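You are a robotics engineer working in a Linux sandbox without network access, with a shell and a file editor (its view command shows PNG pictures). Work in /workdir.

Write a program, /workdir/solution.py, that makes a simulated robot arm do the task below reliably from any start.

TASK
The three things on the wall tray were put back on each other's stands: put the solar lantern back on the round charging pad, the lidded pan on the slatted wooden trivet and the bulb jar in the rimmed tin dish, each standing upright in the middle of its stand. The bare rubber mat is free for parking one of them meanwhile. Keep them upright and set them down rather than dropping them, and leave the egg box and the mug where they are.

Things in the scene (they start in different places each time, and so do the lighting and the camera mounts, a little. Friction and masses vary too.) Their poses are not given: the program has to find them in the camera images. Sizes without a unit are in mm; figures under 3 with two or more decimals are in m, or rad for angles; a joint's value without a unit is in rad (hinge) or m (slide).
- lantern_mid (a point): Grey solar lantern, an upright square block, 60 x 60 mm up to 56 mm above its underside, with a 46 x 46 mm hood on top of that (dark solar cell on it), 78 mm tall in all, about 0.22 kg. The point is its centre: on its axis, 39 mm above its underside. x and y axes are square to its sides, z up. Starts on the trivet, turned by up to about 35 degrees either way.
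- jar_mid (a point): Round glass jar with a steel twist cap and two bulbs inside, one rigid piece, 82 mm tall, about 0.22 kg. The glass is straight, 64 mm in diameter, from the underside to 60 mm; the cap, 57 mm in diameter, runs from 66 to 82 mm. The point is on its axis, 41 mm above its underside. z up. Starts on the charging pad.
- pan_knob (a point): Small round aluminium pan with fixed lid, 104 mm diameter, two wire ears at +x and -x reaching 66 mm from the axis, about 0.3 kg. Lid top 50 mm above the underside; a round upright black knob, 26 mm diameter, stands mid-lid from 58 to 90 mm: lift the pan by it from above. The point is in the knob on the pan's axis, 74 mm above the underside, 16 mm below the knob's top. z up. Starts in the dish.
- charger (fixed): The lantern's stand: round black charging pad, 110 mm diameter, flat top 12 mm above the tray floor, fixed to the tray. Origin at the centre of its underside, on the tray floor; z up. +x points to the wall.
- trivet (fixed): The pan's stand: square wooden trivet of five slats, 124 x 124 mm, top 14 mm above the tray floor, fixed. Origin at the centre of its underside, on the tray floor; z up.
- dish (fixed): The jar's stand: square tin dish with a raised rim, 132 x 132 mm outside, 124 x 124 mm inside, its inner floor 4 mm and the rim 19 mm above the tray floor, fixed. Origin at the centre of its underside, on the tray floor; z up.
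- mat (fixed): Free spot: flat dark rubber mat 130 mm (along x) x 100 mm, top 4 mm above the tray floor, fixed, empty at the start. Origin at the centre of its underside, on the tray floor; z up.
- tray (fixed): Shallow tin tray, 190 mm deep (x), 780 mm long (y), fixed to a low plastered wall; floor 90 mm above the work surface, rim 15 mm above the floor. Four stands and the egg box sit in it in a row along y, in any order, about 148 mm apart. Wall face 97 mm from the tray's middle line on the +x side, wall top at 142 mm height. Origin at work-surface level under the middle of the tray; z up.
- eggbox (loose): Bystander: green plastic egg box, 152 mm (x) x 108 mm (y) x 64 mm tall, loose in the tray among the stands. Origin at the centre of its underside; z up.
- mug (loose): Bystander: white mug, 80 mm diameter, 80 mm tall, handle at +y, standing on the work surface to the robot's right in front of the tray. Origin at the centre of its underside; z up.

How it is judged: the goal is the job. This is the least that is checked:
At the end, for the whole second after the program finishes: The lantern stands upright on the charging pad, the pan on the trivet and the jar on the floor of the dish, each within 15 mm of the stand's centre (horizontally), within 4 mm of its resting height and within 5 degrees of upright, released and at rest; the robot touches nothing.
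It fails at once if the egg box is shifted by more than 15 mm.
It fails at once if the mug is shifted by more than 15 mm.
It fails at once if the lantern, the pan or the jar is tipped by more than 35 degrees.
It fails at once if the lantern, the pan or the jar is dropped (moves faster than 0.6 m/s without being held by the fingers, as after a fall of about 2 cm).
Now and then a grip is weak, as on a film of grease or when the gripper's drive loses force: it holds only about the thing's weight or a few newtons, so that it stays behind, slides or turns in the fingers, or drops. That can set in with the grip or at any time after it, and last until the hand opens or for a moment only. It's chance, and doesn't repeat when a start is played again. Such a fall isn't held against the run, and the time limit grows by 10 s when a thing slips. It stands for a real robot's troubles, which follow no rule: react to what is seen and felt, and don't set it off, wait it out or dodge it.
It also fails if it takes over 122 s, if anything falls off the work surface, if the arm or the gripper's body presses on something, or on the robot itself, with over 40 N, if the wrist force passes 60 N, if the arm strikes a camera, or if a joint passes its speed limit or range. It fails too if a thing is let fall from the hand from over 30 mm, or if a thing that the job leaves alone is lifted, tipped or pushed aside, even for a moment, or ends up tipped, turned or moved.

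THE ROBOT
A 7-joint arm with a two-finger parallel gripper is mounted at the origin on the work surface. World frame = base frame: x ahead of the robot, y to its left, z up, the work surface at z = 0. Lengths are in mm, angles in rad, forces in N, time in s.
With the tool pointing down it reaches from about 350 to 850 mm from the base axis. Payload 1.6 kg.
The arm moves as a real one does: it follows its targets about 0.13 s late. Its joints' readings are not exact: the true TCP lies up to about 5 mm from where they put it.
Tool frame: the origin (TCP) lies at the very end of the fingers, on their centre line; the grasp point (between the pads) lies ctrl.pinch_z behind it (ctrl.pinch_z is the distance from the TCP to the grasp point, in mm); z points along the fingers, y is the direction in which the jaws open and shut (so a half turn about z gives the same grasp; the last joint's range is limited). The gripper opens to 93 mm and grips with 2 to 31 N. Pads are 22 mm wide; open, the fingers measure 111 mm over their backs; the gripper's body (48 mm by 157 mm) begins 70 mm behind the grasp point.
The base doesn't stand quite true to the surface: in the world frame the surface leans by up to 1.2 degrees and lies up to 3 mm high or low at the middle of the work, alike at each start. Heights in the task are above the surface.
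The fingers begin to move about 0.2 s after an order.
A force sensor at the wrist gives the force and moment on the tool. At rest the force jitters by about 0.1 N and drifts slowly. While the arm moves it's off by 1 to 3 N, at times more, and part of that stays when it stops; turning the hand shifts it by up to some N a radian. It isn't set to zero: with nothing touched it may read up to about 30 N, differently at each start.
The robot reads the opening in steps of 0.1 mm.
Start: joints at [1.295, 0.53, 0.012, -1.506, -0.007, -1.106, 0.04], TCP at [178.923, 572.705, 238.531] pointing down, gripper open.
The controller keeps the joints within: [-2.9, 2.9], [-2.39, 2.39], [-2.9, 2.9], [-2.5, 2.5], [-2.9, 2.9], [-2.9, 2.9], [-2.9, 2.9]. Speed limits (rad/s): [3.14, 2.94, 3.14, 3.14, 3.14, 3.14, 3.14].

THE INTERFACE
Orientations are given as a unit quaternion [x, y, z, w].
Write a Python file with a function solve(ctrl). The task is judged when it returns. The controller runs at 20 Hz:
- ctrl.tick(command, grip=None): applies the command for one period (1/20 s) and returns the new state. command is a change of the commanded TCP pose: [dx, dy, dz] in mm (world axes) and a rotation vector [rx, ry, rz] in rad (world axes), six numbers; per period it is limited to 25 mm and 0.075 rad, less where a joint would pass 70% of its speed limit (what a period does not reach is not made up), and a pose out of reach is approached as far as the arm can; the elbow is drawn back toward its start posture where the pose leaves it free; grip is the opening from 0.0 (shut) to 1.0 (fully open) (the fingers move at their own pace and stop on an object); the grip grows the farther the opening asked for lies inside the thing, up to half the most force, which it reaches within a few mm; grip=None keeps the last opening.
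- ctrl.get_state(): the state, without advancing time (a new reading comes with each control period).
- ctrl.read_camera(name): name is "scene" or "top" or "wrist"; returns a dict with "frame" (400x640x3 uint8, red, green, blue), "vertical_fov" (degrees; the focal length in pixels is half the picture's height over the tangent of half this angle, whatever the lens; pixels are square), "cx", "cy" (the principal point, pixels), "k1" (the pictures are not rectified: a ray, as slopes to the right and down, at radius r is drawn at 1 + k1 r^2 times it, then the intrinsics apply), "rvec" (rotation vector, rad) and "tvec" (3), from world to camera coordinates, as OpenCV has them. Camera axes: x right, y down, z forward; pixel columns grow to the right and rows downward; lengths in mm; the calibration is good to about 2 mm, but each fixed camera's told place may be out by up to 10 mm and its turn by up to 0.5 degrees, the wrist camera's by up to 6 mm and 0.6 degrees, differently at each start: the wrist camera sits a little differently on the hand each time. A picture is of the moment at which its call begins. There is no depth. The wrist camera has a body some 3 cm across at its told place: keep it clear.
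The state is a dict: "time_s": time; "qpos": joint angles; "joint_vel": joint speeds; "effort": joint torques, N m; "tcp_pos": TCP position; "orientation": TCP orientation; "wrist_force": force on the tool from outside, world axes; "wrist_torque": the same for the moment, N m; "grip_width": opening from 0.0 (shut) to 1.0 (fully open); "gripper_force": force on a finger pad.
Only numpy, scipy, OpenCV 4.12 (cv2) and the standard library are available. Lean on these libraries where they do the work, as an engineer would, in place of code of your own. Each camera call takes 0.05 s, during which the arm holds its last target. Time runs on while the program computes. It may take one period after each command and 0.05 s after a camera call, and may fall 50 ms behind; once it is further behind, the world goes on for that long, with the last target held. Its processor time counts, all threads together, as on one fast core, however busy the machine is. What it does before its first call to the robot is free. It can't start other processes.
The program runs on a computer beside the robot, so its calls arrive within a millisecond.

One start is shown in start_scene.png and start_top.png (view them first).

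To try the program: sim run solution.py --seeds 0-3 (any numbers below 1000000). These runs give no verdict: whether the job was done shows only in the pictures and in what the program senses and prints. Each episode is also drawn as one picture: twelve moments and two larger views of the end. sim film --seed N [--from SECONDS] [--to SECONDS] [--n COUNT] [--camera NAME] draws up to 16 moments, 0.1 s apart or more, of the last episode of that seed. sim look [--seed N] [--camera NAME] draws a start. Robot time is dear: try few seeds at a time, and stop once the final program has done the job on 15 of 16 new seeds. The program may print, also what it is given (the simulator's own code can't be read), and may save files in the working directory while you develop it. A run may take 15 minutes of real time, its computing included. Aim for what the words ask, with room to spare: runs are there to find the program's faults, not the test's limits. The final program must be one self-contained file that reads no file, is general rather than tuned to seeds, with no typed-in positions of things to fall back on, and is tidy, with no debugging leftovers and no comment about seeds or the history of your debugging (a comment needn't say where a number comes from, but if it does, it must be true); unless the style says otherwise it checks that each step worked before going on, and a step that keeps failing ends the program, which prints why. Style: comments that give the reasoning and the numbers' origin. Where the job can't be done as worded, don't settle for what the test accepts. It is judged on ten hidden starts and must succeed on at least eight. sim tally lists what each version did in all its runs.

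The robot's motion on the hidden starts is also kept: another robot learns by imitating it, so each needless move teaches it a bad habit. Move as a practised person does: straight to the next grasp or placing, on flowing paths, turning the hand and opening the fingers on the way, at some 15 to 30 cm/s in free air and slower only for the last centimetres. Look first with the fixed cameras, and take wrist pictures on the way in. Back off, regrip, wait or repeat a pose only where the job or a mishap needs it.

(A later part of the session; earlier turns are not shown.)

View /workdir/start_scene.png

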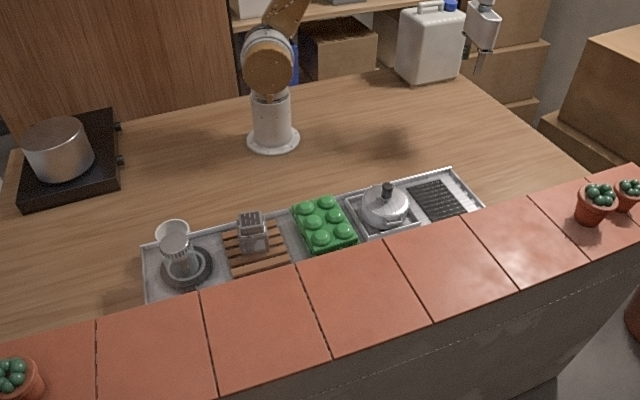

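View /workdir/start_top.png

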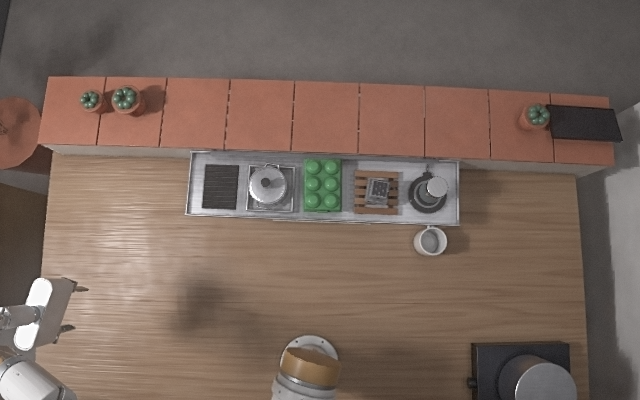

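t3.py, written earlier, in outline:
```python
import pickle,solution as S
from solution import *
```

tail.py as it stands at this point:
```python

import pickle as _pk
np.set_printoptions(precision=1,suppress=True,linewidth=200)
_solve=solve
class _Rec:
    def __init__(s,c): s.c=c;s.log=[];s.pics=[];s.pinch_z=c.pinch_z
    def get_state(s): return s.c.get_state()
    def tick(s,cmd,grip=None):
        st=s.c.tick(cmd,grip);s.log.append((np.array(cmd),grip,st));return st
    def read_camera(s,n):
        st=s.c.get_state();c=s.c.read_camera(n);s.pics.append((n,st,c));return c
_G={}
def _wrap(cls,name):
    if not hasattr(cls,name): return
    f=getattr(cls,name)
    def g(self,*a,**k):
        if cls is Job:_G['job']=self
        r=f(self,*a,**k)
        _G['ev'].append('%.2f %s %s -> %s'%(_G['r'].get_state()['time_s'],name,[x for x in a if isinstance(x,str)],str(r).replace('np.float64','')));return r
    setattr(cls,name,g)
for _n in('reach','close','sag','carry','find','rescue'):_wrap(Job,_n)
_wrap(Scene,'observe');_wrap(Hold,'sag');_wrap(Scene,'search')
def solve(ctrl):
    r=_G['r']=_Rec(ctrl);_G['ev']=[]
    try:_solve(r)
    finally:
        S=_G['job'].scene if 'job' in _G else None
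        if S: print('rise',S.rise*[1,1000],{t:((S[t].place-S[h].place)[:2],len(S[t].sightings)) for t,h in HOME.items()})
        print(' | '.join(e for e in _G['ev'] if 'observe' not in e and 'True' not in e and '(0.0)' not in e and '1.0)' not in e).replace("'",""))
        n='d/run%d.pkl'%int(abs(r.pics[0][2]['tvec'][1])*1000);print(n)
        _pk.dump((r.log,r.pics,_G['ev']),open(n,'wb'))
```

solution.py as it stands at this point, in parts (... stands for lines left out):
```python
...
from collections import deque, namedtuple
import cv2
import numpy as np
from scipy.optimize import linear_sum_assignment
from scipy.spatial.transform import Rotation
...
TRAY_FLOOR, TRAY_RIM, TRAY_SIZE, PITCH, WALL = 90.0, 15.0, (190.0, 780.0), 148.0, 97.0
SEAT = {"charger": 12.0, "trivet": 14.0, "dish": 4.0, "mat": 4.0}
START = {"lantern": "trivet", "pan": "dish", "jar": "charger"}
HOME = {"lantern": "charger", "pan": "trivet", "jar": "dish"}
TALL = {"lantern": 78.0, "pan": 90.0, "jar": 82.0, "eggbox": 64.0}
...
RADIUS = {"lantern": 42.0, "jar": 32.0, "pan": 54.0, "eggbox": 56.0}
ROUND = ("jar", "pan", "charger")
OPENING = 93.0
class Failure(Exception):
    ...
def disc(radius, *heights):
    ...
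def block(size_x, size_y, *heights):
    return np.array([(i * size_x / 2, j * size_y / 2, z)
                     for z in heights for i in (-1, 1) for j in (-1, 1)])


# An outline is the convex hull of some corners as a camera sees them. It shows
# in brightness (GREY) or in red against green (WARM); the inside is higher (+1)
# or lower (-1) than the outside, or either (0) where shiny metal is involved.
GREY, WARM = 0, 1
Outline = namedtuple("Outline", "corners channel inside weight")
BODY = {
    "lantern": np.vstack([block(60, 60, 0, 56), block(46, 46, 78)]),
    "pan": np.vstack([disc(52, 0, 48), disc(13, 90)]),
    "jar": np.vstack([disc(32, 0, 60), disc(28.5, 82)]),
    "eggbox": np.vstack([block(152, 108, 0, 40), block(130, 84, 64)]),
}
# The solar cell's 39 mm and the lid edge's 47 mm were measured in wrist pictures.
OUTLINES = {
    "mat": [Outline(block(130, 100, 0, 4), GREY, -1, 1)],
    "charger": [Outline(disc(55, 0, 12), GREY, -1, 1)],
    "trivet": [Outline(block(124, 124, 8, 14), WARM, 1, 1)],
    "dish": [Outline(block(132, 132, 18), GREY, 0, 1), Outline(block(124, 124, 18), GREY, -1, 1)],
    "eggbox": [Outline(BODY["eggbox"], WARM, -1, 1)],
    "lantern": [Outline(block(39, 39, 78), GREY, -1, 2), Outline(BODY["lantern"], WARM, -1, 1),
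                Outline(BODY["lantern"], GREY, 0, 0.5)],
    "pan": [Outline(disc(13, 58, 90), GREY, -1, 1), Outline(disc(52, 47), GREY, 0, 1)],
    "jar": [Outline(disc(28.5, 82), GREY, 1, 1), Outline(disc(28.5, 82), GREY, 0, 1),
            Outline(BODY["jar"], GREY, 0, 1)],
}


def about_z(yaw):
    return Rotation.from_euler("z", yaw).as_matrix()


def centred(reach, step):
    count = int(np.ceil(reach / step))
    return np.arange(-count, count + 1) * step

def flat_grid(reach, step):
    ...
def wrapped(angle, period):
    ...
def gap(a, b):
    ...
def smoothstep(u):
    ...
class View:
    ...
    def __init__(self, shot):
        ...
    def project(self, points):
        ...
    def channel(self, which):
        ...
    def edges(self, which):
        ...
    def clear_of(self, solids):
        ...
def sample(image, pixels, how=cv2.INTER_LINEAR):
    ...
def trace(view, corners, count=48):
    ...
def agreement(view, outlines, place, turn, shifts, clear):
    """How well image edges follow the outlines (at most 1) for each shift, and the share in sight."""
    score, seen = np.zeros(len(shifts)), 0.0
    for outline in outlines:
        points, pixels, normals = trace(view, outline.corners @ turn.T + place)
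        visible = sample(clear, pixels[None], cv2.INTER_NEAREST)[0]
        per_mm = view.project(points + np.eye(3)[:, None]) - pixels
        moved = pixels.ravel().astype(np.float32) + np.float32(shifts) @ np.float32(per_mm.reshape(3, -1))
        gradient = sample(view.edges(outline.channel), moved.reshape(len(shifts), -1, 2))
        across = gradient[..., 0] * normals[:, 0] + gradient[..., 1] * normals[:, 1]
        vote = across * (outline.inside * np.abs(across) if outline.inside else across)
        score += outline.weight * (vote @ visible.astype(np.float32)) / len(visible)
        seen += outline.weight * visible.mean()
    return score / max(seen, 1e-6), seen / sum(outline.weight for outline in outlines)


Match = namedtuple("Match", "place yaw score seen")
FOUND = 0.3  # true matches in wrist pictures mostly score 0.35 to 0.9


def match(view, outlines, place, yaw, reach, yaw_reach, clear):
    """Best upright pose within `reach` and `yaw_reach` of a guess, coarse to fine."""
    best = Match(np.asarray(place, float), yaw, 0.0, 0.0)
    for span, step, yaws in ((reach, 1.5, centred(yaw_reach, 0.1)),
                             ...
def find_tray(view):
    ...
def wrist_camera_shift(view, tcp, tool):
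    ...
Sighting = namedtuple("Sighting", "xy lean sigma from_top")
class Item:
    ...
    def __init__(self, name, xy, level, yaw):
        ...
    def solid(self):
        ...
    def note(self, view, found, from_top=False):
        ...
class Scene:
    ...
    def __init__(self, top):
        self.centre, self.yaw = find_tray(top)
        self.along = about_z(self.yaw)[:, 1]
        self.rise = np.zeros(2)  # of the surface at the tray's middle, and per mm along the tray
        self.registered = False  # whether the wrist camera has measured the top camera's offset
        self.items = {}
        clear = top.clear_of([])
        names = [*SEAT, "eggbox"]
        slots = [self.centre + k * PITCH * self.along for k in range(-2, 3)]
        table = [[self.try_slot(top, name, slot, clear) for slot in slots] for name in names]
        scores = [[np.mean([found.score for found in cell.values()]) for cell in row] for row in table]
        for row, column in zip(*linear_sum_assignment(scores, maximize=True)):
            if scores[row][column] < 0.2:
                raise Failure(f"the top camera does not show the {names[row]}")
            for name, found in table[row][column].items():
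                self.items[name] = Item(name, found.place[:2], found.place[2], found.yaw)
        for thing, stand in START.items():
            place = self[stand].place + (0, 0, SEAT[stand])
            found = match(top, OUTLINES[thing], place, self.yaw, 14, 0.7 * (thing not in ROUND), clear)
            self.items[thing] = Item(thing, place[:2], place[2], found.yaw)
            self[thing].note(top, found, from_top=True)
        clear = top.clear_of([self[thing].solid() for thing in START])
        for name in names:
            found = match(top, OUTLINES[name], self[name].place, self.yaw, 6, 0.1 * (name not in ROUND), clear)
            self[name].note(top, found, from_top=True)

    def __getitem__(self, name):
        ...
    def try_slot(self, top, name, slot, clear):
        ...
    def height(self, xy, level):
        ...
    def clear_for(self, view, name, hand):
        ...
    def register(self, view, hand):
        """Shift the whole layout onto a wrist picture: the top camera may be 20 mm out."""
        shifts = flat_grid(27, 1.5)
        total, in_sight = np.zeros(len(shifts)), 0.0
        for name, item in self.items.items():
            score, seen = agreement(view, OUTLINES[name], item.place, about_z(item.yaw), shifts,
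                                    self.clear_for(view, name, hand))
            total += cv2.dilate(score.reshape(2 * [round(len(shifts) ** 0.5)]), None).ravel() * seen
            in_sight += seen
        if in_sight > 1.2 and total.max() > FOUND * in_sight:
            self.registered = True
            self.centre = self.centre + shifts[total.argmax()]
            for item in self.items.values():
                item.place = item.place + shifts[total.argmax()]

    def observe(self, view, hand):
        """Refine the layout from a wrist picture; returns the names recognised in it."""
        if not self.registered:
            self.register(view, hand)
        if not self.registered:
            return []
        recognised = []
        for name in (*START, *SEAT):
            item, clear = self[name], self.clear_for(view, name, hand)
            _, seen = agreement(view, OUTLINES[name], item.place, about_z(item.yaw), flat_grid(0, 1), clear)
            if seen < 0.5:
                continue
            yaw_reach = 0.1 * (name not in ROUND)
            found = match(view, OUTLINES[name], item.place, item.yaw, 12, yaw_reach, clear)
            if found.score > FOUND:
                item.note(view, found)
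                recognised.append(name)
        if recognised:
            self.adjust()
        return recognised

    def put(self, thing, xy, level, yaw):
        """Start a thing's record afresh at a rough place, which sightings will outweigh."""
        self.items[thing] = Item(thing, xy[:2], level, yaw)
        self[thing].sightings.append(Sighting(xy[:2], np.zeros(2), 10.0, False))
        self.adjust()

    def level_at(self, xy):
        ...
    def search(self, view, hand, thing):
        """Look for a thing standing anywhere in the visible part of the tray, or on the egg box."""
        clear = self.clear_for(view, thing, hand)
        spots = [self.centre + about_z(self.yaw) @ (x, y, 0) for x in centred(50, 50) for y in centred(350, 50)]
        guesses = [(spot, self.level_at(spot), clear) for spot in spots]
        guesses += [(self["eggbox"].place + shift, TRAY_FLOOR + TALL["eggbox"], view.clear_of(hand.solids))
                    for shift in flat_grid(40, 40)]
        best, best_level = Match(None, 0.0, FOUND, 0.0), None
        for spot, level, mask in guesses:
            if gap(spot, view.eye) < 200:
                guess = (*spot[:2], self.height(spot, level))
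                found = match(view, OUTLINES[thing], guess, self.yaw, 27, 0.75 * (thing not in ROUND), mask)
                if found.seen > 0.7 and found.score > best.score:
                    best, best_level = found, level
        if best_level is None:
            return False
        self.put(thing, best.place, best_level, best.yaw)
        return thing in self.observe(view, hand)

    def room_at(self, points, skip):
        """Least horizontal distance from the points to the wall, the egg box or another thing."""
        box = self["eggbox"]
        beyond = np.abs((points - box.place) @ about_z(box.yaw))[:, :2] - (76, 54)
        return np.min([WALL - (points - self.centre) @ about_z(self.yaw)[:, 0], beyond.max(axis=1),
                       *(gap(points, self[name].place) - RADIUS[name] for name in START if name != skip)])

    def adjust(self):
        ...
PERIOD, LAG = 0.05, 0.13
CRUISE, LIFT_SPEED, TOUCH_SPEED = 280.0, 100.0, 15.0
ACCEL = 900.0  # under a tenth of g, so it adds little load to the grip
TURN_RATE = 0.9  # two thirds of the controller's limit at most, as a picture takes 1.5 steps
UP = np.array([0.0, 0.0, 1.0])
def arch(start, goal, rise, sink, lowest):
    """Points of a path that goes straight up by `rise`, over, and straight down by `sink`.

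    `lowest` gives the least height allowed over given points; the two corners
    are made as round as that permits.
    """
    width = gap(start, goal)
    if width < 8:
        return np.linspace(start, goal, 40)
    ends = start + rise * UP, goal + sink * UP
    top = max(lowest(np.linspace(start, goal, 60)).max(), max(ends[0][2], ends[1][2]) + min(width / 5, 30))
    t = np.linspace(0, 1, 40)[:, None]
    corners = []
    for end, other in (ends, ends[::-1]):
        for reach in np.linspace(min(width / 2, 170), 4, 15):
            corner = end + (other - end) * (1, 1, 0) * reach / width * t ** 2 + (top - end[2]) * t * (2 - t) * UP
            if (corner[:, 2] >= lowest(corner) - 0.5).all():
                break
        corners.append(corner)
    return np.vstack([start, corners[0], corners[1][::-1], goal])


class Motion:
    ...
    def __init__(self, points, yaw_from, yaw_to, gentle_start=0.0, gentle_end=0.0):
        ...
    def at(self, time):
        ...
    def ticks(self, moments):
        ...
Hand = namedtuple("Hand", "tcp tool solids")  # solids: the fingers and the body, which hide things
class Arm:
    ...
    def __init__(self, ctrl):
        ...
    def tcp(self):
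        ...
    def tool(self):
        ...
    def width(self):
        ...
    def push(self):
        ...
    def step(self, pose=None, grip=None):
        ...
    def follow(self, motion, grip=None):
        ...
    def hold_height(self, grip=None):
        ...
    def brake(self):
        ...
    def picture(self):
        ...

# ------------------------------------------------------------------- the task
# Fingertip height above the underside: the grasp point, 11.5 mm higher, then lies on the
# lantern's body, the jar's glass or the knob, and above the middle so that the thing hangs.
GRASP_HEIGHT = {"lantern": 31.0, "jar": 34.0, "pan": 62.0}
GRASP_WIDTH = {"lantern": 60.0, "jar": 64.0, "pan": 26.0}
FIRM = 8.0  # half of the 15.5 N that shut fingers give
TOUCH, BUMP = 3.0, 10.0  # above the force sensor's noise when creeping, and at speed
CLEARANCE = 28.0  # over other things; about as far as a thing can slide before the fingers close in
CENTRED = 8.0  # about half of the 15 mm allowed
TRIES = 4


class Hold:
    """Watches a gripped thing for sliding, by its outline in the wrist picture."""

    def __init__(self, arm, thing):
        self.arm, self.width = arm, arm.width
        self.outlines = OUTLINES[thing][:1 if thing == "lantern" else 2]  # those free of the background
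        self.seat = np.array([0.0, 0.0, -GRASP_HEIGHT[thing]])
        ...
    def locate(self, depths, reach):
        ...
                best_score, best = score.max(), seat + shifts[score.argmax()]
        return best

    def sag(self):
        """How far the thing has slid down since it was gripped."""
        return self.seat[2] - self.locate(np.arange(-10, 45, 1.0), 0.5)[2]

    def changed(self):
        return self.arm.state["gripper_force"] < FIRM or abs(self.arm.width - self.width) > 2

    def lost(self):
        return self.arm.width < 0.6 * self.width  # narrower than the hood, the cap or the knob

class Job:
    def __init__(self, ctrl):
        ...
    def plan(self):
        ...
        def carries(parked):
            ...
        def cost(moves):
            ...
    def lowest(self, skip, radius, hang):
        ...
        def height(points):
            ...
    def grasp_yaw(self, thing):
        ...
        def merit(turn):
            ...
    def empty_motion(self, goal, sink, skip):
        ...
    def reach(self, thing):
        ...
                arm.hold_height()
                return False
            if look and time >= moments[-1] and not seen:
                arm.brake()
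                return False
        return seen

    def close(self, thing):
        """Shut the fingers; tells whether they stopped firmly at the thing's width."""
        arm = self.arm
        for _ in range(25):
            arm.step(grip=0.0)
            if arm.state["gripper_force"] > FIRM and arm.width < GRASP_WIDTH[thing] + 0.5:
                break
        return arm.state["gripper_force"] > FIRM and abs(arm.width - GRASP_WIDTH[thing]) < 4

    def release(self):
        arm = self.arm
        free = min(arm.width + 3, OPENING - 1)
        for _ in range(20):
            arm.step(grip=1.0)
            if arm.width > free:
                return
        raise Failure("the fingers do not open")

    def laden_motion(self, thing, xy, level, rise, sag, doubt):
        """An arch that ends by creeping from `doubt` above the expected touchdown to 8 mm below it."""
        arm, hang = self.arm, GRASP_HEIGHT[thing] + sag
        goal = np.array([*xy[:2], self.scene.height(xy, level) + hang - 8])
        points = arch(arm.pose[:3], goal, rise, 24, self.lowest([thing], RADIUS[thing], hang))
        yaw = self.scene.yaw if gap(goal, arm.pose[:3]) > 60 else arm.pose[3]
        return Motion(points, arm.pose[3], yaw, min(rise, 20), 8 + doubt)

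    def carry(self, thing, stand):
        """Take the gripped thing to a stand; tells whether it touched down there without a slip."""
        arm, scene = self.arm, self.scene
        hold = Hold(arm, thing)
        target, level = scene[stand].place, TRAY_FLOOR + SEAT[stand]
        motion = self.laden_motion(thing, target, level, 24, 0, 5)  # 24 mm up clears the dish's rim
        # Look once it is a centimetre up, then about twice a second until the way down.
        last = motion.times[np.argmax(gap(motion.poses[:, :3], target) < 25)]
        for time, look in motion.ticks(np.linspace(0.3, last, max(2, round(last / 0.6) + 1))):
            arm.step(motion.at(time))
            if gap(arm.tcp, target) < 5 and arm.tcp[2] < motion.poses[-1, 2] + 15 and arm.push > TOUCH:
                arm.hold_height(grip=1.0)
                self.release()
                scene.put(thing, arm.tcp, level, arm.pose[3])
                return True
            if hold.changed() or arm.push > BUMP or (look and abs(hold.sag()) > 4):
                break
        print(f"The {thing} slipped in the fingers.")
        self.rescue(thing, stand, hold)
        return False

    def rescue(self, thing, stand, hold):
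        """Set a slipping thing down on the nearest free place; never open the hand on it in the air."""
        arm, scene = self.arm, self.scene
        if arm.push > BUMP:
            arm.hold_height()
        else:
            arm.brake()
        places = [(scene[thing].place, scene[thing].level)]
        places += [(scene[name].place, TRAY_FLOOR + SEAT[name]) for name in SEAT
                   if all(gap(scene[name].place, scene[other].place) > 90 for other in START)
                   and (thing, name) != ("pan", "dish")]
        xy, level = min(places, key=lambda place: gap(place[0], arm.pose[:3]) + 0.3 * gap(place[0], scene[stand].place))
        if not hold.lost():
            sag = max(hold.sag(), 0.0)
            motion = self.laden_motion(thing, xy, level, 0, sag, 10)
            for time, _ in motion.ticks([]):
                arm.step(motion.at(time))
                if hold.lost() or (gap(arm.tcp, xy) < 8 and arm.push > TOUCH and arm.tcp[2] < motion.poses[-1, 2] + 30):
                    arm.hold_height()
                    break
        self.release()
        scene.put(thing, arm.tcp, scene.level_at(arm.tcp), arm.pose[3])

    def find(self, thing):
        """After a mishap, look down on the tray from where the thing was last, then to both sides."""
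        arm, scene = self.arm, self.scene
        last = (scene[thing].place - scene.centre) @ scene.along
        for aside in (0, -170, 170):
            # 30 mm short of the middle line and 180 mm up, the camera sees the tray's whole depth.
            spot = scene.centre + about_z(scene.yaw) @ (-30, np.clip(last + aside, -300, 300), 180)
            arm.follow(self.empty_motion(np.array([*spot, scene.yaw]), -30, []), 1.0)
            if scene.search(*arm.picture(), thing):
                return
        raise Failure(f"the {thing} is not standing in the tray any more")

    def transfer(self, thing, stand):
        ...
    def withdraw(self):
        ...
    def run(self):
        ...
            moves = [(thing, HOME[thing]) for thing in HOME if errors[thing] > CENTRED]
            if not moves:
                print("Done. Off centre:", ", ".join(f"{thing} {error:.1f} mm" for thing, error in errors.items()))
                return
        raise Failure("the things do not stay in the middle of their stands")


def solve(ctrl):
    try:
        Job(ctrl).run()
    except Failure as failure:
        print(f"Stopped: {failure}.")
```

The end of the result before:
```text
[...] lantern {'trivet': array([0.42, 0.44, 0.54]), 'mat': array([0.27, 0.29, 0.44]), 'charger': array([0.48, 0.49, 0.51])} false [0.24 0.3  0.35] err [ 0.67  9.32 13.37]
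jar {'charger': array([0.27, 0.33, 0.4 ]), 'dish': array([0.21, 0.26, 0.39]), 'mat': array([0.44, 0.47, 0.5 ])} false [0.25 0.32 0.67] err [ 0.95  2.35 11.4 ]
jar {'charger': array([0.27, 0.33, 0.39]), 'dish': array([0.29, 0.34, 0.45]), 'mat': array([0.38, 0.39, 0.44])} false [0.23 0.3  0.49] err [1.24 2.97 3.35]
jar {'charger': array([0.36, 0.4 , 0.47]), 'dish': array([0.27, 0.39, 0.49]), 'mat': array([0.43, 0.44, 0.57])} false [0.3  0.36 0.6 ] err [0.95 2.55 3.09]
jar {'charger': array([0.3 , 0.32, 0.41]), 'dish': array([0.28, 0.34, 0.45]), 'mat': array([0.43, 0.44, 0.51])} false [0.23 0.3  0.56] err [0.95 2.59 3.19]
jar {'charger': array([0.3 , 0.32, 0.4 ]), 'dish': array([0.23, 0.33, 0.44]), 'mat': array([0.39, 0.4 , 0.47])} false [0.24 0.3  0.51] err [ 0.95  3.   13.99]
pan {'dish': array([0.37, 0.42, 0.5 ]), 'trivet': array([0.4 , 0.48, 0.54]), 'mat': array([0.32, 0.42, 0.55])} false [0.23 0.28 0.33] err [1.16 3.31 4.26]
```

```bash
cd /workdir; python3 - <<'E'
s=open('solution.py').read()
s=s.replace("seen += outline.weight * visible.mean()","seen += max(outline.weight, 0) * visible.mean()").replace("sum(outline.weight for","sum(max(outline.weight, 0) for")
open('solution.py','w').write(s)
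E
cat > t5.py <<'E'
from t3 import *
O=Outline
def st(p,w): return [O(block(39,w,78)+(0,y*p,0),GREY,-1,.5) for y in(-1.5,-.5,.5,1.5)]
for p,w in((10,8.4),(10,9),(9.7,8),(9.5,8),(9.7,7.5)): print(p,w);ev('lantern',st(p,w),0)
ol=st(9.7,8)+[O(block(39,39,78),GREY,-1,1),O(BODY['lantern'],GREY,0,.5)]
ev('lantern',ol)
I=[]
for r,v,h,sc in D:
    it=sc['lantern'];f=match(v,ol,it.place,it.yaw,12,0,sc.clear_for(v,'lantern',h))
    if sc.registered and f.seen>.6 and (gap(f.place,it.place)>2.5 or f.score<.42):
        im=v.frame[...,::-1].copy();print(r,f.score,f.seen,f.place-it.place,it.yaw-sc.yaw)
        for pl,c in((it.place,(0,255,0)),(f.place,(0,0,255))):
            for p in trace(v,ol[4].corners@about_z(it.yaw).T+pl)[1]:cv2.circle(im,np.int32(p),1,c,-1)
        I.append(im)
I=(I+[I[0]*0]*9)[:9];cv2.imwrite('v.png',np.vstack([np.hstack(I[i:i+3]) for i in (0,3,6)]))
for w in(.5,1):ev('jar',[O(disc(27.5,82),GREY,1,.5),O(disc(27.5,82),GREY,0,1),O(disc(28.7,66,82),GREY,0,1),O(disc(23.5,82),GREY,0,-w*2)])
E
python3 t5.py
```

View /workdir/v.png

```text
10 8.4
Traceback (most recent call last):
  File "/workdir/t5.py", line 4, in <module>
    for p,w in((10,8.4),(10,9),(9.7,8),(9.5,8),(9.7,7.5)): print(p,w);ev('lantern',st(p,w),0)
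                                                                      ~~^^^^^^^^^^^^^^^^^^^^^
  File "/workdir/t3.py", line 22, in ev
    print(name,{k:np.percentile(x,[0,10,50]) for k,x in R.items()},'false',np.percentile(F,[50,90,100]),'err',np.percentile(E,[50,95,100]))
                                                                           ~~~~~~~~~~~~~^^^^^^^^^^^^^^^
IndexError: index -1 is out of bounds for axis 0 with size 0
```

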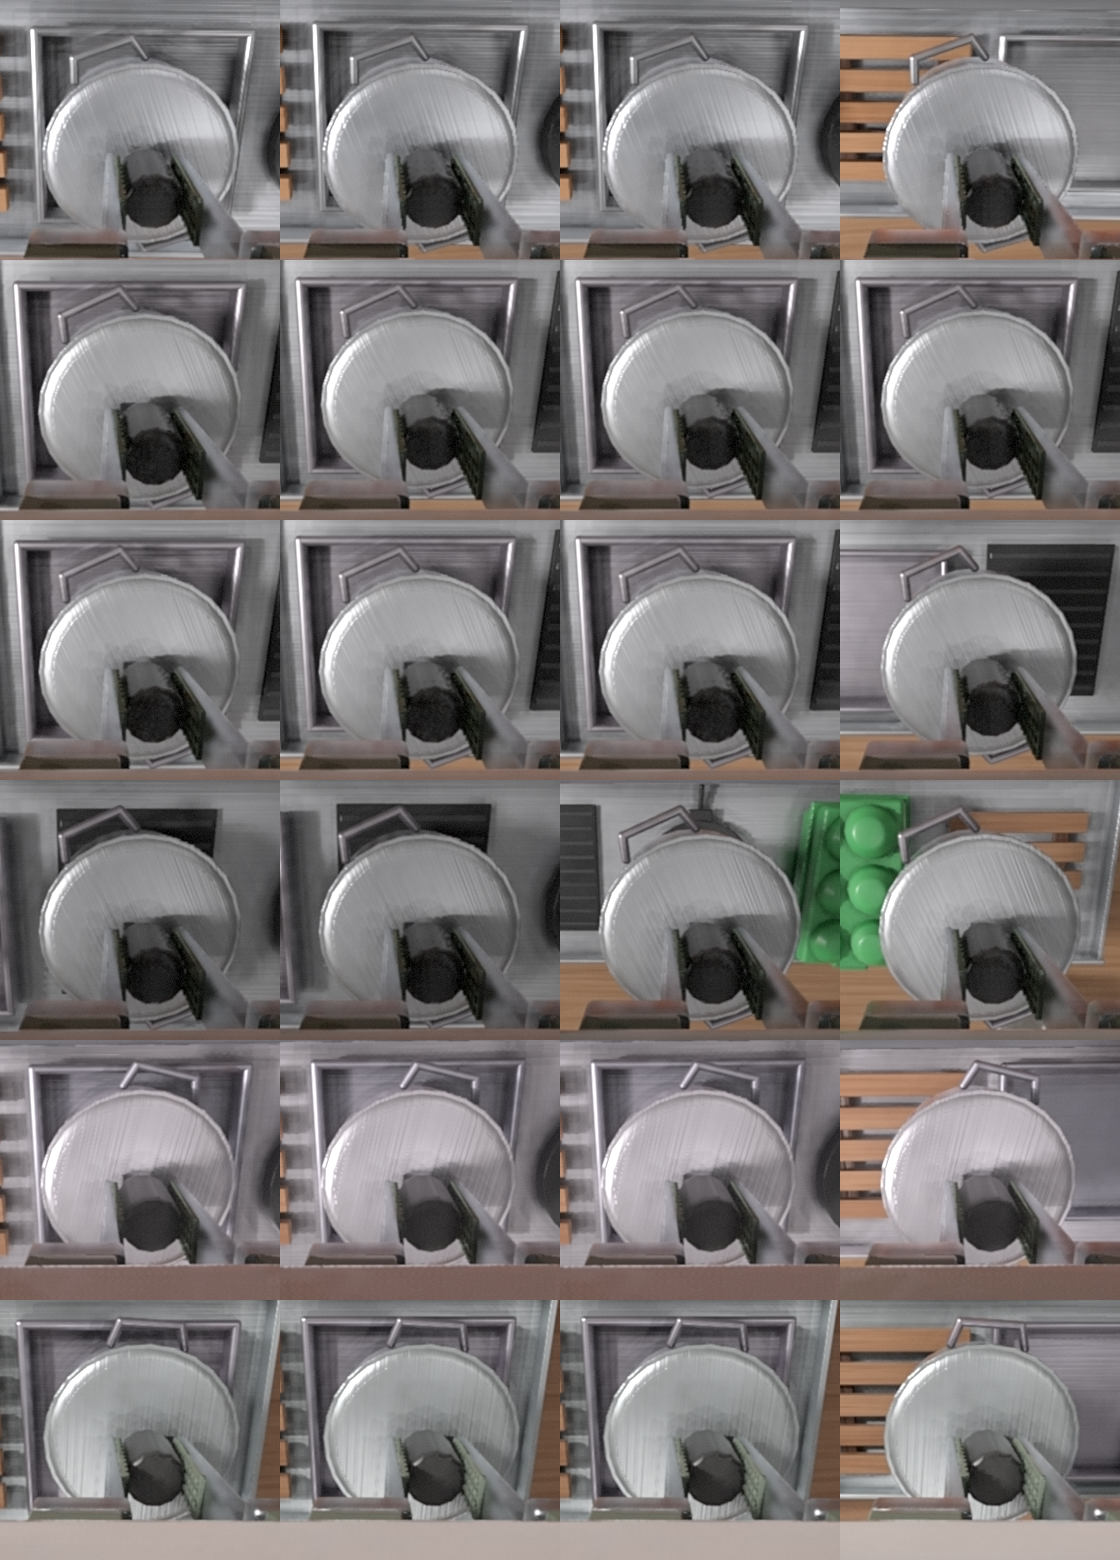

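```bash
cd /workdir; sed -i 's/percentile(F,/percentile(F or [0],/' t3.py; python3 t5.py
```

View /workdir/v.png

```text
10 8.4
lantern {'trivet': array([0.48, 0.49, 0.56]), 'mat': array([0.31, 0.39, 0.54]), 'charger': array([0.55, 0.56, 0.64])} false [0. 0. 0.] err [ 1.38 10.53 11.4 ]
10 9
lantern {'trivet': array([0.37, 0.39, 0.48]), 'mat': array([0.22, 0.29, 0.41]), 'charger': array([0.46, 0.47, 0.52])} false [0. 0. 0.] err [ 0.92 10.5  11.76]
9.7 8
lantern {'trivet': array([0.56, 0.59, 0.66]), 'mat': array([0.41, 0.45, 0.69]), 'charger': array([0.58, 0.61, 0.76])} false [0. 0. 0.] err [ 1.79 10.24 10.5 ]
9.5 8
lantern {'trivet': array([0.54, 0.57, 0.64]), 'mat': array([0.38, 0.41, 0.67]), 'charger': array([0.55, 0.57, 0.74])} false [0. 0. 0.] err [ 1.96  9.98 10.24]
9.7 7.5
lantern {'trivet': array([0.62, 0.63, 0.73]), 'mat': array([0.4 , 0.45, 0.71]), 'charger': array([0.56, 0.57, 0.75])} false [0. 0. 0.] err [ 1.38 10.27 10.57]
lantern {'trivet': array([0.49, 0.49, 0.63]), 'mat': array([0.33, 0.38, 0.57]), 'charger': array([0.57, 0.58, 0.62])} false [0.26 0.32 0.39] err [ 0.67  8.68 10.24]
478591 0.5332959111082258 0.8422619047619049 [-7.5 -0.3  0. ] -1.3877787807814457e-17
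478591 0.38046290619032724 1.0 [-0.9 -3.6  0. ] -1.3877787807814457e-17
478591 0.4041274871144976 1.0 [ 8.7 -3.   0. ] -1.3877787807814457e-17
478591 0.4294143957751138 1.0 [-0.6 -3.3  0. ] -1.3877787807814457e-17
478591 0.3681254742750481 0.7976190476190476 [-6.6  1.5  0. ] -0.05
470454 0.5159494089228767 1.0 [ 5.4 -1.2  0. ] 0.0
470454 0.4943387529679707 1.0 [ 7.8 -1.5  0. ] 0.0
470454 0.5655523283141 1.0 [ 2.7 -0.9  0. ] 0.0
470454 0.556761892300087 0.9136904761904762 [3.9 0.  0. ] 0.0
470454 0.6745481262347796 0.806547619047619 [4.2 0.6 0. ] 0.0
470454 0.6693183050073427 0.6904761904761905 [3.3 0.3 0. ] 0.0
470454 0.6902883673787501 0.925595238095238 [2.7 0.6 0. ] 0.0
467739 0.32675498191799435 1.0 [-0.9 10.2  0. ] 0.025
467739 0.7320055597478693 0.818452380952381 [-9.  0.  0.] 0.025
jar {'charger': array([0.31, 0.35, 0.42]), 'dish': array([0.26, 0.37, 0.49]), 'mat': array([0.44, 0.44, 0.52])} false [0.2  0.26 0.33] err [0.9  2.34 2.83]
jar {'charger': array([0.31, 0.35, 0.41]), 'dish': array([0.25, 0.36, 0.49]), 'mat': array([0.42, 0.43, 0.51])} false [0.17 0.22 0.28] err [0.95 2.34 2.83]
```

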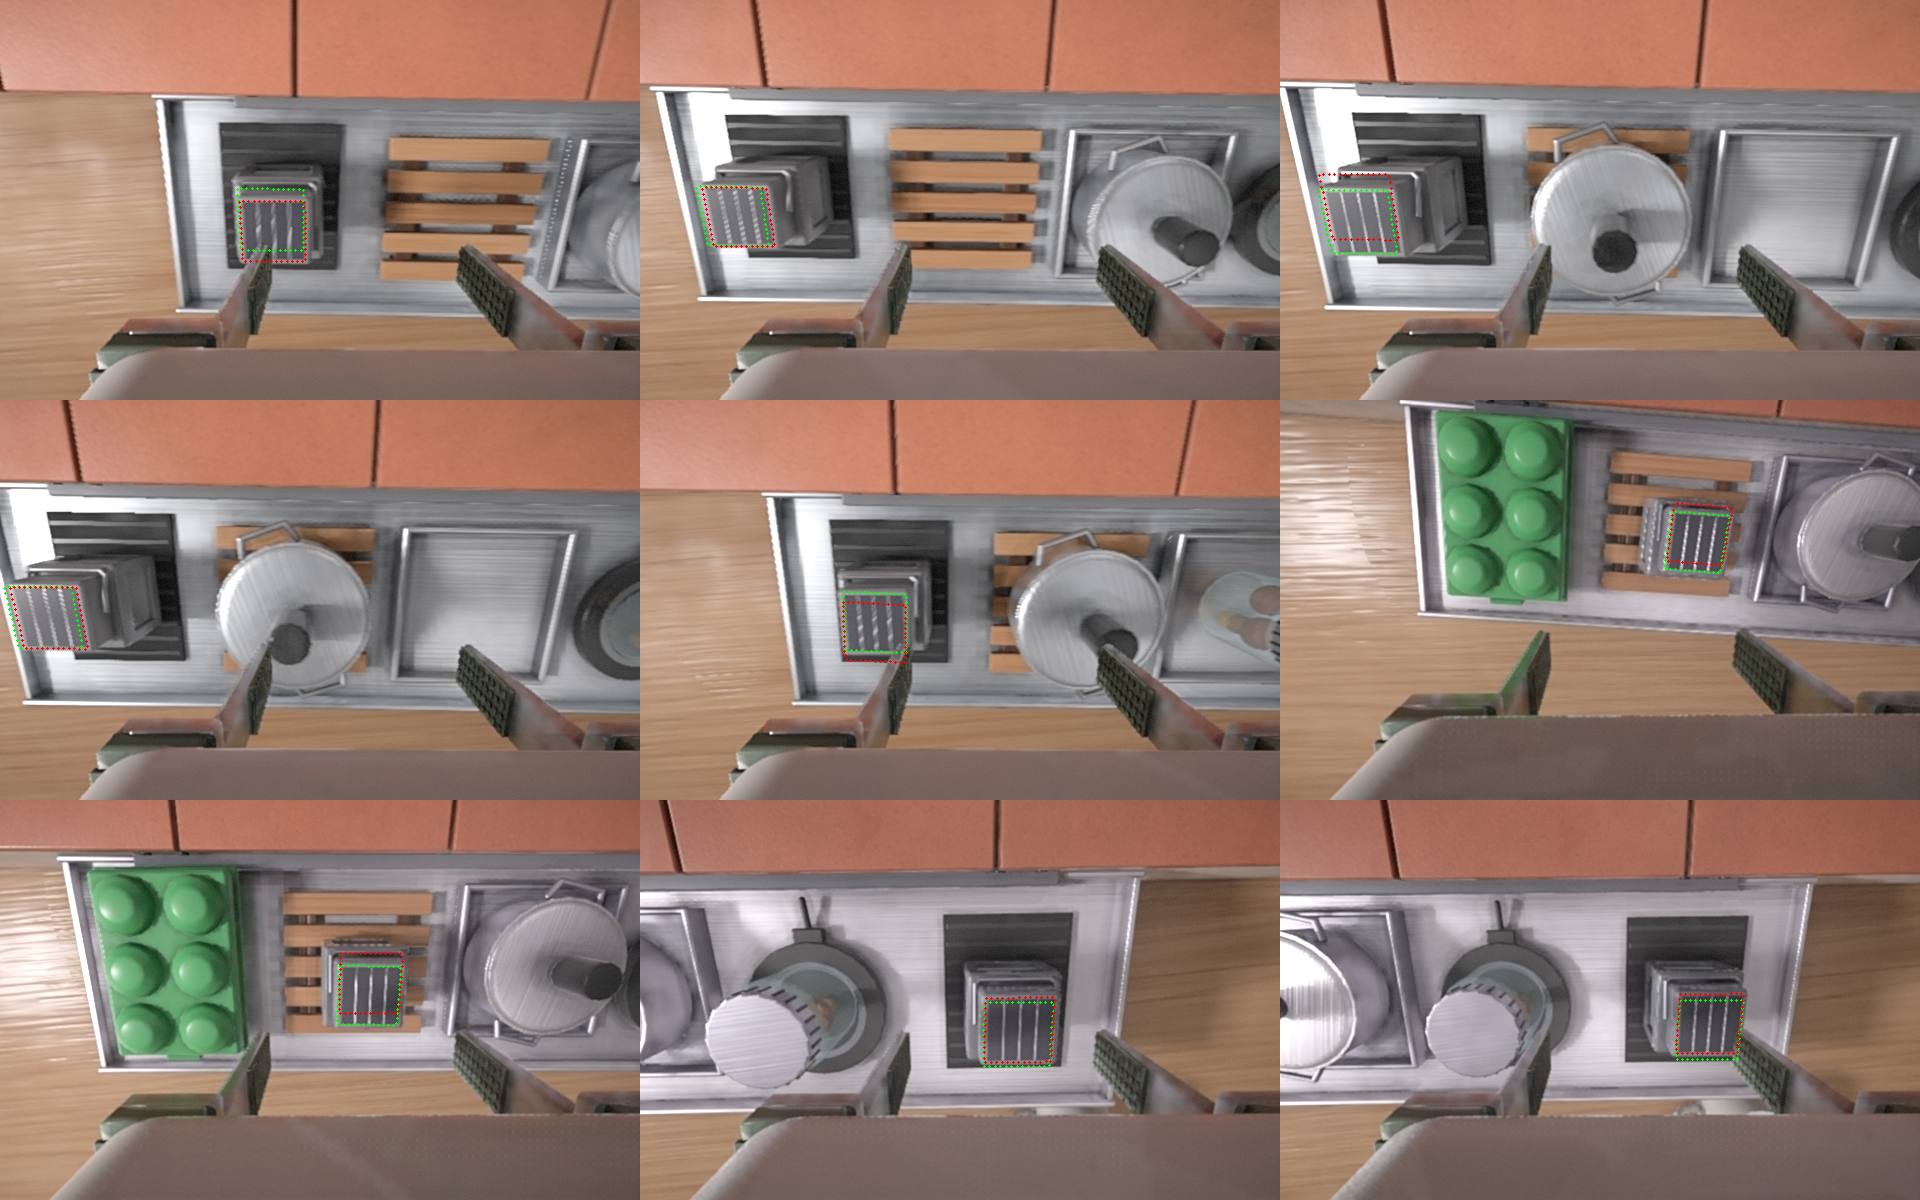

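```bash
cd /workdir; cat > t6.py <<'E'
from t3 import *
O=Outline
def st(L,w=.5): return [O(block(L,7.5,78)+(0,y*9.7,0),GREY,-1,w) for y in(-1.5,-.5,.5,1.5)]
def e2(tag,ol):
    E=[];Sx=[];M=[];G=flat_grid(12,.75)
    for r,v,h,sc in D:
        it=sc['lantern'];p=it.place.copy()
        if not it.sightings[0].from_top:p[:2]=it.sightings[0].xy
        s,seen=agreement(v,ol,p,about_z(it.yaw),G,sc.clear_for(v,'lantern',h))
        if sc.registered and seen>.6:
            d=np.linalg.norm(G,axis=1);E.append(d[s.argmax()]);Sx.append(s.max());M.append(s[d<4.5].max()-s[d>5.5].max())
    print(tag,len(E),'err',np.percentile(E,[50,90,95,100]),'score',np.percentile(Sx,[0,10,50]),'margin',np.percentile(M,[0,5,10,50]))
cell=lambda a,w=1:[O(block(a,a,78),GREY,-1,w)]
body=lambda w:[O(BODY['lantern'],GREY,0,w)]
warm=lambda w:[O(BODY['lantern'],WARM,-1,w)]
neg=lambda w:[O(block(30,29,78),GREY,0,-w),O(block(22,10,78),GREY,0,-w/2)]
for a in(36,37,38,39):e2('cell%d'%a,cell(a))
for a in(42,44,46):e2('hood%d'%a,[O(block(a,a,78),GREY,1,1)])
e2('body',body(1))
hood=lambda w,p=1,a=44:[O(block(a,a,78),GREY,p,w)]
e2('a',st(37,.25)+cell(37)+body(1))
e2('b',st(37,.25)+cell(37)+body(1)+hood(.5))
e2('c',st(37,.25)+cell(37)+body(1)+hood(.5)+warm(.5))
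e2('d',st(37,.25)+cell(37)+body(1)+hood(.5)+neg(1))
e2('e',st(37,.25)+cell(37)+body(1)+neg(1)+warm(.3))
e2('f',st(37,.25)+cell(37)+body(1)+hood(1)+neg(1)+warm(.5))
e2('g',st(37,.25)+cell(37,2)+body(1)+hood(1))
E
python3 t6.py
```

```text
cell36 46 err [ 1.06  5.28  8.91 13.27] score [0.32 0.49 0.63] margin [-0.18 -0.07 -0.02  0.09]
cell37 46 err [1.06 2.86 5.12 9.86] score [0.44 0.64 0.74] margin [-0.16  0.    0.07  0.18]
cell38 46 err [0.75 2.31 3.87 6.75] score [0.4  0.55 0.7 ] margin [-0.2   0.02  0.06  0.16]
cell39 46 err [ 0.91 10.32 12.03 13.52] score [0.31 0.44 0.57] margin [-0.27 -0.09 -0.06  0.07]
hood42 46 err [10.47 12.09 12.33 14.85] score [0.3  0.32 0.44] margin [-0.49 -0.32 -0.23 -0.12]
hood44 46 err [ 7.46 12.12 12.48 15.46] score [0.3  0.34 0.43] margin [-0.31 -0.26 -0.21 -0.02]
hood46 46 err [ 4.37 12.21 12.76 16.97] score [0.26 0.32 0.42] margin [-0.2  -0.16 -0.1   0.  ]
body 49 err [ 2.37  9.53 11.63 16.97] score [0.36 0.43 0.53] margin [-0.16 -0.06 -0.05  0.05]
a 47 err [0.75 2.5  4.86 9.86] score [0.43 0.54 0.63] margin [-0.08 -0.01  0.08  0.16]
b 47 err [0.75 2.37 4.86 9.86] score [0.4  0.49 0.56] margin [-0.06  0.    0.09  0.16]
c 47 err [0.75 2.37 4.86 9.86] score [0.37 0.43 0.52] margin [-0.06 -0.01  0.08  0.14]
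d 47 err [0.75 2.37 4.86 9.86] score [0.4  0.49 0.56] margin [-0.09  0.    0.11  0.17]
e 47 err [0.75 2.5  4.86 9.86] score [0.4  0.49 0.58] margin [-0.08 -0.02  0.11  0.18]
f 47 err [0.75 2.37 4.86 9.86] score [0.35 0.4  0.48] margin [-0.09  0.01  0.07  0.14]
g 47 err [0.75 2.66 4.86 9.86] score [0.4  0.49 0.56] margin [-0.08 -0.    0.08  0.16]
```

```bash
cd /workdir; python3 - <<'E'
s=open('solution.py').read()
def rep(a,b):
    global s
    assert a in s,a
    s=s.replace(a,b)
def cut(a,b,new):
    global s
    i=s.index(a);j=s.index(b,i);s=s[:i]+new+s[j:]
rep("# The solar cell's 39 mm and the lid edge's 47 mm were measured in wrist pictures.\n",'''# Measured in wrist pictures: the solar cell and its four strips, the hood's and the cap's
# flat tops, and the height of the lid's edge.
CELL = block(37.5, 37.5, 78)
''')
rep("where shiny metal is involved.\n","where shiny metal is involved.\n# A negative weight marks a line on a plain face, where there must be no edge.\n")
cut('    "lantern": [Outline(block(39','\n\ndef about_z','''    "lantern": [Outline(CELL, GREY, -1, 1), Outline(block(44, 44, 78), GREY, 1, 0.5),
                Outline(BODY["lantern"], GREY, 0, 1), Outline(block(30, 29, 78), GREY, 0, -1),
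                *(Outline(block(37.5, 7.5, 78) + (0, 9.7 * k, 0), GREY, -1, 0.25)
                  for k in (-1.5, -0.5, 0.5, 1.5))],
    "pan": [Outline(disc(13, 58, 90), GREY, -1, 1), Outline(disc(52, 47), GREY, 0, 1)],
    "jar": [Outline(disc(27.5, 82), GREY, 1, 0.5), Outline(disc(27.5, 82), GREY, 0, 1),
            Outline(disc(28.5, 66, 82), GREY, 0, 1), Outline(disc(23.5, 82), GREY, 0, -2)],
}
# At 3 mm a pixel the top camera cannot resolve the cell's strips or the cap's edge.
COARSE = {
    "lantern": [Outline(CELL, GREY, -1, 2), Outline(BODY["lantern"], WARM, -1, 1),
                Outline(BODY["lantern"], GREY, 0, 0.5)],
    "pan": OUTLINES["pan"],
    "jar": [Outline(disc(28.5, 82), GREY, 1, 1), Outline(disc(28.5, 82), GREY, 0, 1),
            Outline(BODY["jar"], GREY, 0, 1)],
}
''')
rep("match(top, OUTLINES[thing], place","match(top, COARSE[thing], place")
rep("FOUND = 0.3  # true matches in wrist pictures mostly score 0.35 to 0.9",'''

def convincing(name, found, anywhere=False):
    """True wrist matches mostly score over 0.4, but the steel cap against the tin dish only 0.25.

    A search of the whole tray meets more chance matches, so it asks for more.
    """
    return found.score > (0.23 if name == "jar" else 0.3) * (1.25 if anywhere else 1.0)''')
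rep("if found.score > FOUND:","if convincing(name, found):");rep("FOUND * in_sight","0.3 * in_sight")
cut("        best, best_level = Match(None","    def room_at",'''        candidates = []
        for spot, level, mask in guesses:
            if gap(spot, view.eye) < 200:
                guess = (*spot[:2], self.height(spot, level))
                yaw_reach = np.pi / 2 * (thing not in ROUND)
                found = match(view, OUTLINES[thing], guess, self.yaw, 27, yaw_reach, mask)
                found = match(view, OUTLINES[thing], found.place, found.yaw, 3, 0, mask)
                if found.seen > 0.7 and convincing(thing, found, anywhere=True):
                    candidates.append((found, level))
        if candidates:
            found, level = max(candidates, key=lambda candidate: candidate[0].score)
            self.put(thing, found.place, level, found.yaw)
            self[thing].note(view, found)
        return bool(candidates)

''')
rep("                found = match(view, OUTLINES[thing], found.place, found.yaw, 3, 0, mask)\n","")
rep("np.zeros(2), 10.0, False","np.zeros(2), 3.0, False")
cut("    top = max(lowest(","    t = np.linspace",'''    bow = min(width / 5, 30)  # room to round the corner after a straight rise or before a descent
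    top = max(lowest(np.linspace(start, goal, 60)).max(),
              ends[0][2] + bow * (rise > 0), ends[1][2] + bow * (sink > 0))
''')
cut("class Hold:","    def changed",'''def ring(inner, outer, height):
    return np.vstack([disc(radius, height) @ about_z(radius).T for radius in np.linspace(inner, outer, 40)])


class Hold:
    """Watches a gripped thing by the fingers' readings and by the look of its top in the hand."""

    FACES = {"lantern": flat_grid(23, 1.0) + 78 * UP, "pan": ring(44, 52, 47), "jar": ring(23, 32, 82)}

    def __init__(self, arm, thing):
        self.arm, self.width = arm, arm.width
        self.face = self.FACES[thing] - GRASP_HEIGHT[thing] * UP
        view, hand = arm.picture()
        pixels = self.pixels(view, hand, np.zeros(1))
        clear = cv2.erode(view.clear_of(hand.solids), None, iterations=4)
        visible = sample(clear, pixels, cv2.INTER_NEAREST)[0] > 0
        self.face = self.face[visible]
        self.pattern = sample(view.edges(GREY), pixels)[0, visible]

    def pixels(self, view, hand, depths):
        upright = hand.tool * (1, -1, -1)
        return view.project(hand.tcp + (self.face - depths[:, None, None] * UP) @ upright.T)

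    def sag(self):
        """How far the thing has slid down since it was gripped; turning in the fingers shows alike."""
        view, hand = self.arm.picture()
        depths = np.arange(-12.0, 45.0)
        edges = sample(view.edges(GREY), self.pixels(view, hand, depths))
        likeness = (edges * self.pattern).sum(axis=(1, 2)) / (np.linalg.norm(edges, axis=(1, 2)) + 1e-6)
        return depths[likeness.argmax()]

''')
rep("TOUCH, BUMP = 3.0, 10.0","SLID = 5.5  # a sound grip settles by up to 4 mm\nTOUCH, BUMP = 3.5, 10.0")
cut("    def close(self","    def release",'''    def close(self, thing):
        """Shut the fingers; tells whether they stopped firmly at the thing's width."""
        arm, stalled = self.arm, 0
        for _ in range(25):
            before = arm.width
            arm.step(grip=0.0)
            if arm.state["gripper_force"] > FIRM and abs(arm.width - GRASP_WIDTH[thing]) < 0.8:
                return True
            stalled += arm.width < OPENING - 5 and before - arm.width < 0.15
            if stalled == 3:
                break
        return arm.state["gripper_force"] > FIRM and abs(arm.width - GRASP_WIDTH[thing]) < 4

''')
cut("        for time, look in motion.ticks(np.linspace(0.3",'        print(f"The {thing} slipped','''        twist, sag, lift = scene[thing].yaw - arm.pose[3], 0.0, 0.0
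        for time, look in motion.ticks(np.linspace(0.3, last, max(2, round(last / 0.6) + 1))):
            lift += 0.3 * (max(sag, 0.0) - lift)
            arm.step(motion.at(time) + (0, 0, lift, 0))
            if self.touched(motion, 7 + lift):
                arm.hold_height(grip=1.0)
                self.release()
                scene.put(thing, arm.tcp, level, arm.pose[3] + twist)
                return True
            if look:
                sag = hold.sag()
            if hold.changed() or arm.push > BUMP or abs(sag) > SLID:
                break
''')
rep("    def carry(self",'''    def touched(self, motion, window):
        """Whether the load is felt to land, no more than `window` above the expected height."""
        tcp, end = self.arm.tcp, motion.poses[-1, :3]
        return gap(tcp, end) < 5 and tcp[2] < end[2] + OVERRUN + window and self.arm.push > TOUCH

    def carry(self''')
rep("to 8 mm below it","to OVERRUN below it");rep("hang - 8]","hang - OVERRUN]");rep("8 + doubt","OVERRUN + doubt")
rep("CENTRED = 8.0","OVERRUN = 8.0  # how far past the expected touchdown to feel for it; the pan's lid is 12 mm away\nCENTRED = 8.0")
cut("                if hold.lost() or (gap","        self.release()\n        scene.put(thing, arm.tcp, scene.level_at",'''                if hold.lost():
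                    arm.brake()
                    break
                if self.touched(motion, 20):
                    arm.hold_height()
                    break
''')
cut("        for aside in (0, -170","            if scene.search",'''        for along in dict.fromkeys(np.clip(last + np.array([0, -150, 150]), -290, 290)):
            # 30 mm short of the middle line and 180 mm up, the camera sees the tray's whole depth.
            spot = scene.centre + about_z(scene.yaw) @ (-30, along, 180)
            arm.follow(self.empty_motion(np.array([*spot, scene.yaw]), 0, []), 1.0)
''')
open('solution.py','w').write(s)
t=open('tail.py').read()
t=t.replace("'(0.0)' not in e and '1.0)' not in e","not e.endswith('> 0.0')")
t=t.replace("def solve(ctrl):","""_t=Job.touched
def _t2(self,m,w):
    r=_t(self,m,w)
    if r:_G['ev'].append('%.2f touch %.1f %.0fN'%(self.arm.state['time_s'],self.arm.tcp[2]-m.poses[-1,2]-8,self.arm.push))
    return r
Job.touched=_t2
def solve(ctrl):""")
open('tail.py','w').write(t)
E
cat > t7.py <<'E'
import glob,pickle
from solution import *
for f in sorted(glob.glob('d/run*')):
    L,P,E=pickle.load(open(f,'rb'));sc=Scene(View(P[0][2]))
    out=[]
    for t in START:
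        e=[e for e in E if "close ['%s']"%t in e]
        if not e: continue
        s=[s for c,g,s in L if s['time_s']<=float(e[0].split()[0])][-1];R=Rotation.from_quat(s['orientation']).as_matrix()
        out.append(s['tcp_pos'][:2]-sc[t].place[:2])
        if t=='lantern':y=np.degrees(np.arctan2(R[1,0],R[0,0])-sc[t].yaw)
    print(f,np.round(np.median(out,0)),np.abs(out-np.median(out,0)).max(1).round(1),round(y,1))
E
python3 t7.py; cat solution.py tail.py > dev.py; sim run dev.py --seeds 8-15 | grep -v drawn
```

```text
d/run452151.pkl [-5.  3.] [1.9 3.  1. ] 0.0
d/run462751.pkl [ 0. -4.] [0.8 0.  2.1] -1.4
d/run467168.pkl [  7. -15.] [0.  0.4 3.8] -1.6
d/run467739.pkl [-2. -2.] [0.  2.2 1.3] -1.4
d/run470454.pkl [ 5. -3.] [1.8 0.  0.9] -4.3
d/run473951.pkl [ 3. -1.] [3.7 1.1 2.2] 0.0
d/run475604.pkl [-10.  -3.] [1.3 1.6 0.2] -1.4
d/run478591.pkl [-14.  -6.] [2.6 0.1 0. ] -1.4
seed 8: ran (24.42 s, 0.12 s of it while the program computed)
  peaks (forces smoothed over 0.04 s; joint_speed as a share of its limit): {'wrist_N': 21.98, 'joint_speed': 0.21}
  printed:
    The pan slipped in the fingers.
    Done. Off centre: lantern 2.8 mm, pan 0.8 mm, jar 0.6 mm
    rise [-0.7  3.1] {'lantern': (array([ 0.7, -2.7]), 4), 'pan': (array([ 0.6, -0.4]), 2), 'jar': (array([ 0. , -0.6]), 9)}
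    4.97 touch 0.2 24N | 9.27 touch 0.8 24N | 16.12 touch 0.5 13N | 20.02 sag [] -> 7.0 | 20.32 sag [] -> 7.0 | 21.92 touch 1.4 10N | 22.22 rescue [pan, trivet] -> None | 22.22 carry [pan, trivet] -> False | 23.12 find [pan] -> None
    d/run469125.pkl
seed 9: ran (23.27 s, 0.17 s of it while the program computed)
  peaks (forces smoothed over 0.04 s; joint_speed as a share of its limit): {'wrist_N': 18.21, 'joint_speed': 0.38}
  printed:
    Done. Off centre: lantern 1.1 mm, pan 1.2 mm, jar 0.7 mm
    rise [-0.8  1.6] {'lantern': (array([ 0.8, -0.8]), 4), 'pan': (array([1. , 0.8]), 2), 'jar': (array([-0.4, -0.6]), 9)}
    5.52 touch 1.6 11N | 11.07 touch 2.3 12N | 15.22 touch 0.8 13N | 21.07 touch 0.0 22N
    d/run485250.pkl
seed 10: ran (24.17 s, 0.17 s of it while the program computed)
  peaks (forces smoothed over 0.04 s; joint_speed as a share of its limit): {'wrist_N': 18.54, 'joint_speed': 0.31}
  printed:
    Done. Off centre: lantern 1.0 mm, pan 1.4 mm, jar 0.1 mm
    rise [-2.1 -1.5] {'lantern': (array([ 1. , -0.3]), 5), 'pan': (array([-0.2,  1.4]), 4), 'jar': (array([ 0.1, -0.1]), 2)}
    6.32 touch 3.0 18N | 10.22 touch 0.7 24N | 15.97 touch 2.8 23N | 21.82 touch -1.7 19N
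    d/run446868.pkl
seed 11: ran (33.24 s, 3.54 s of it while the program computed)
  peaks (forces smoothed over 0.04 s; joint_speed as a share of its limit): {'wrist_N': 18.88, 'joint_speed': 0.44}
  printed:
    The jar slipped in the fingers.
    The lantern is not where it was expected.
    The pan slipped in the fingers.
    Done. Off centre: lantern 0.7 mm, pan 1.0 mm, jar 1.3 mm
    rise [-0.7 -0.4] {'lantern': (array([-0.6, -0.3]), 4), 'pan': (array([0.5, 0.8]), 2), 'jar': (array([-0.3, -1.3]), 7)}
    4.88 touch -0.1 5N | 7.72 sag [] -> 3.0 | 8.62 touch 0.3 18N | 8.93 rescue [jar, dish] -> None | 8.93 carry [jar, dish] -> False | 9.99 find [jar] -> None | 14.24 touch 4.5 6N | 16.24 reach [lantern] -> False | 20.49 find [lantern] -> None | 23.69 touch 0.1 4N | 26.74 sag [] -> 9.0 | 27.19 rescue [pan, trivet] -> None | 27.19 carry [pan, trivet] -> False | 27.99 find [pan] -> None | 31.04 touch 0.3 13N
    d/run463867.pkl
seed 12: ran (21.35 s, 0.1 s of it while the program computed)
  peaks (forces smoothed over 0.04 s; joint_speed as a share of its limit): {'wrist_N': 22.02, 'joint_speed': 0.22}
  printed:
    Done. Off centre: lantern 0.5 mm, pan 0.1 mm, jar 1.0 mm
    rise [-0.5  4.6] {'lantern': (array([0.4, 0.3]), 2), 'pan': (array([-0.1,  0.1]), 5), 'jar': (array([0.7, 0.7]), 4)}
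    5.80 touch 0.2 16N | 9.65 touch 1.0 22N | 15.25 touch 1.1 34N | 19.10 touch 1.5 24N
    d/run469823.pkl
seed 13: ran (21.5 s, 0.1 s of it while the program computed)
  peaks (forces smoothed over 0.04 s; joint_speed as a share of its limit): {'wrist_N': 19.15, 'joint_speed': 0.47}
  printed:
    Done. Off centre: lantern 1.1 mm, pan 0.9 mm, jar 0.6 mm
    rise [-0.7 -2. ] {'lantern': (array([-1.1,  0.1]), 4), 'pan': (array([0.9, 0.1]), 2), 'jar': (array([-0.2,  0.5]), 9)}
    5.10 touch 0.1 23N | 9.35 touch 0.4 15N | 14.95 touch 4.8 11N | 19.35 touch -0.1 12N
    d/run472096.pkl
seed 14: ran (24.46 s, 0.11 s of it while the program computed)
  peaks (forces smoothed over 0.04 s; joint_speed as a share of its limit): {'wrist_N': 17.12, 'joint_speed': 0.4}
  printed:
    Done. Off centre: lantern 1.1 mm, pan 0.7 mm, jar 0.8 mm
    rise [-1.   1.3] {'lantern': (array([0.5, 0.9]), 2), 'pan': (array([-0.1, -0.7]), 6), 'jar': (array([0.3, 0.8]), 3)}
    5.41 touch 0.9 15N | 11.31 sag [] -> 1.0 | 12.31 touch -0.2 16N | 17.26 touch 0.9 15N | 22.21 touch 0.8 26N
    d/run447824.pkl
seed 15: ran (33.87 s, 6.22 s of it while the program computed)
  peaks (forces smoothed over 0.04 s; joint_speed as a share of its limit): {'wrist_N': 19.01, 'joint_speed': 0.29}
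  printed:
    The lantern is not where it was expected.
    The jar is not where it was expected.
    The lantern is not where it was expected.
    Done. Off centre: lantern 1.5 mm, pan 2.7 mm, jar 0.9 mm
    rise [0.1 3.7] {'lantern': (array([-0.3, -1.5]), 2), 'pan': (array([-0.5, -2.6]), 3), 'jar': (array([ 0.1, -0.9]), 3)}
    2.40 reach [lantern] -> False | 5.81 find [lantern] -> None | 9.06 touch 1.7 13N | 13.71 touch 2.6 18N | 16.66 reach [jar] -> False | 17.51 find [jar] -> None | 21.26 touch 2.8 26N | 22.71 reach [lantern] -> False | 27.17 find [lantern] -> None | 31.62 touch 2.0 21N
    d/run458309.pkl
8 run
```

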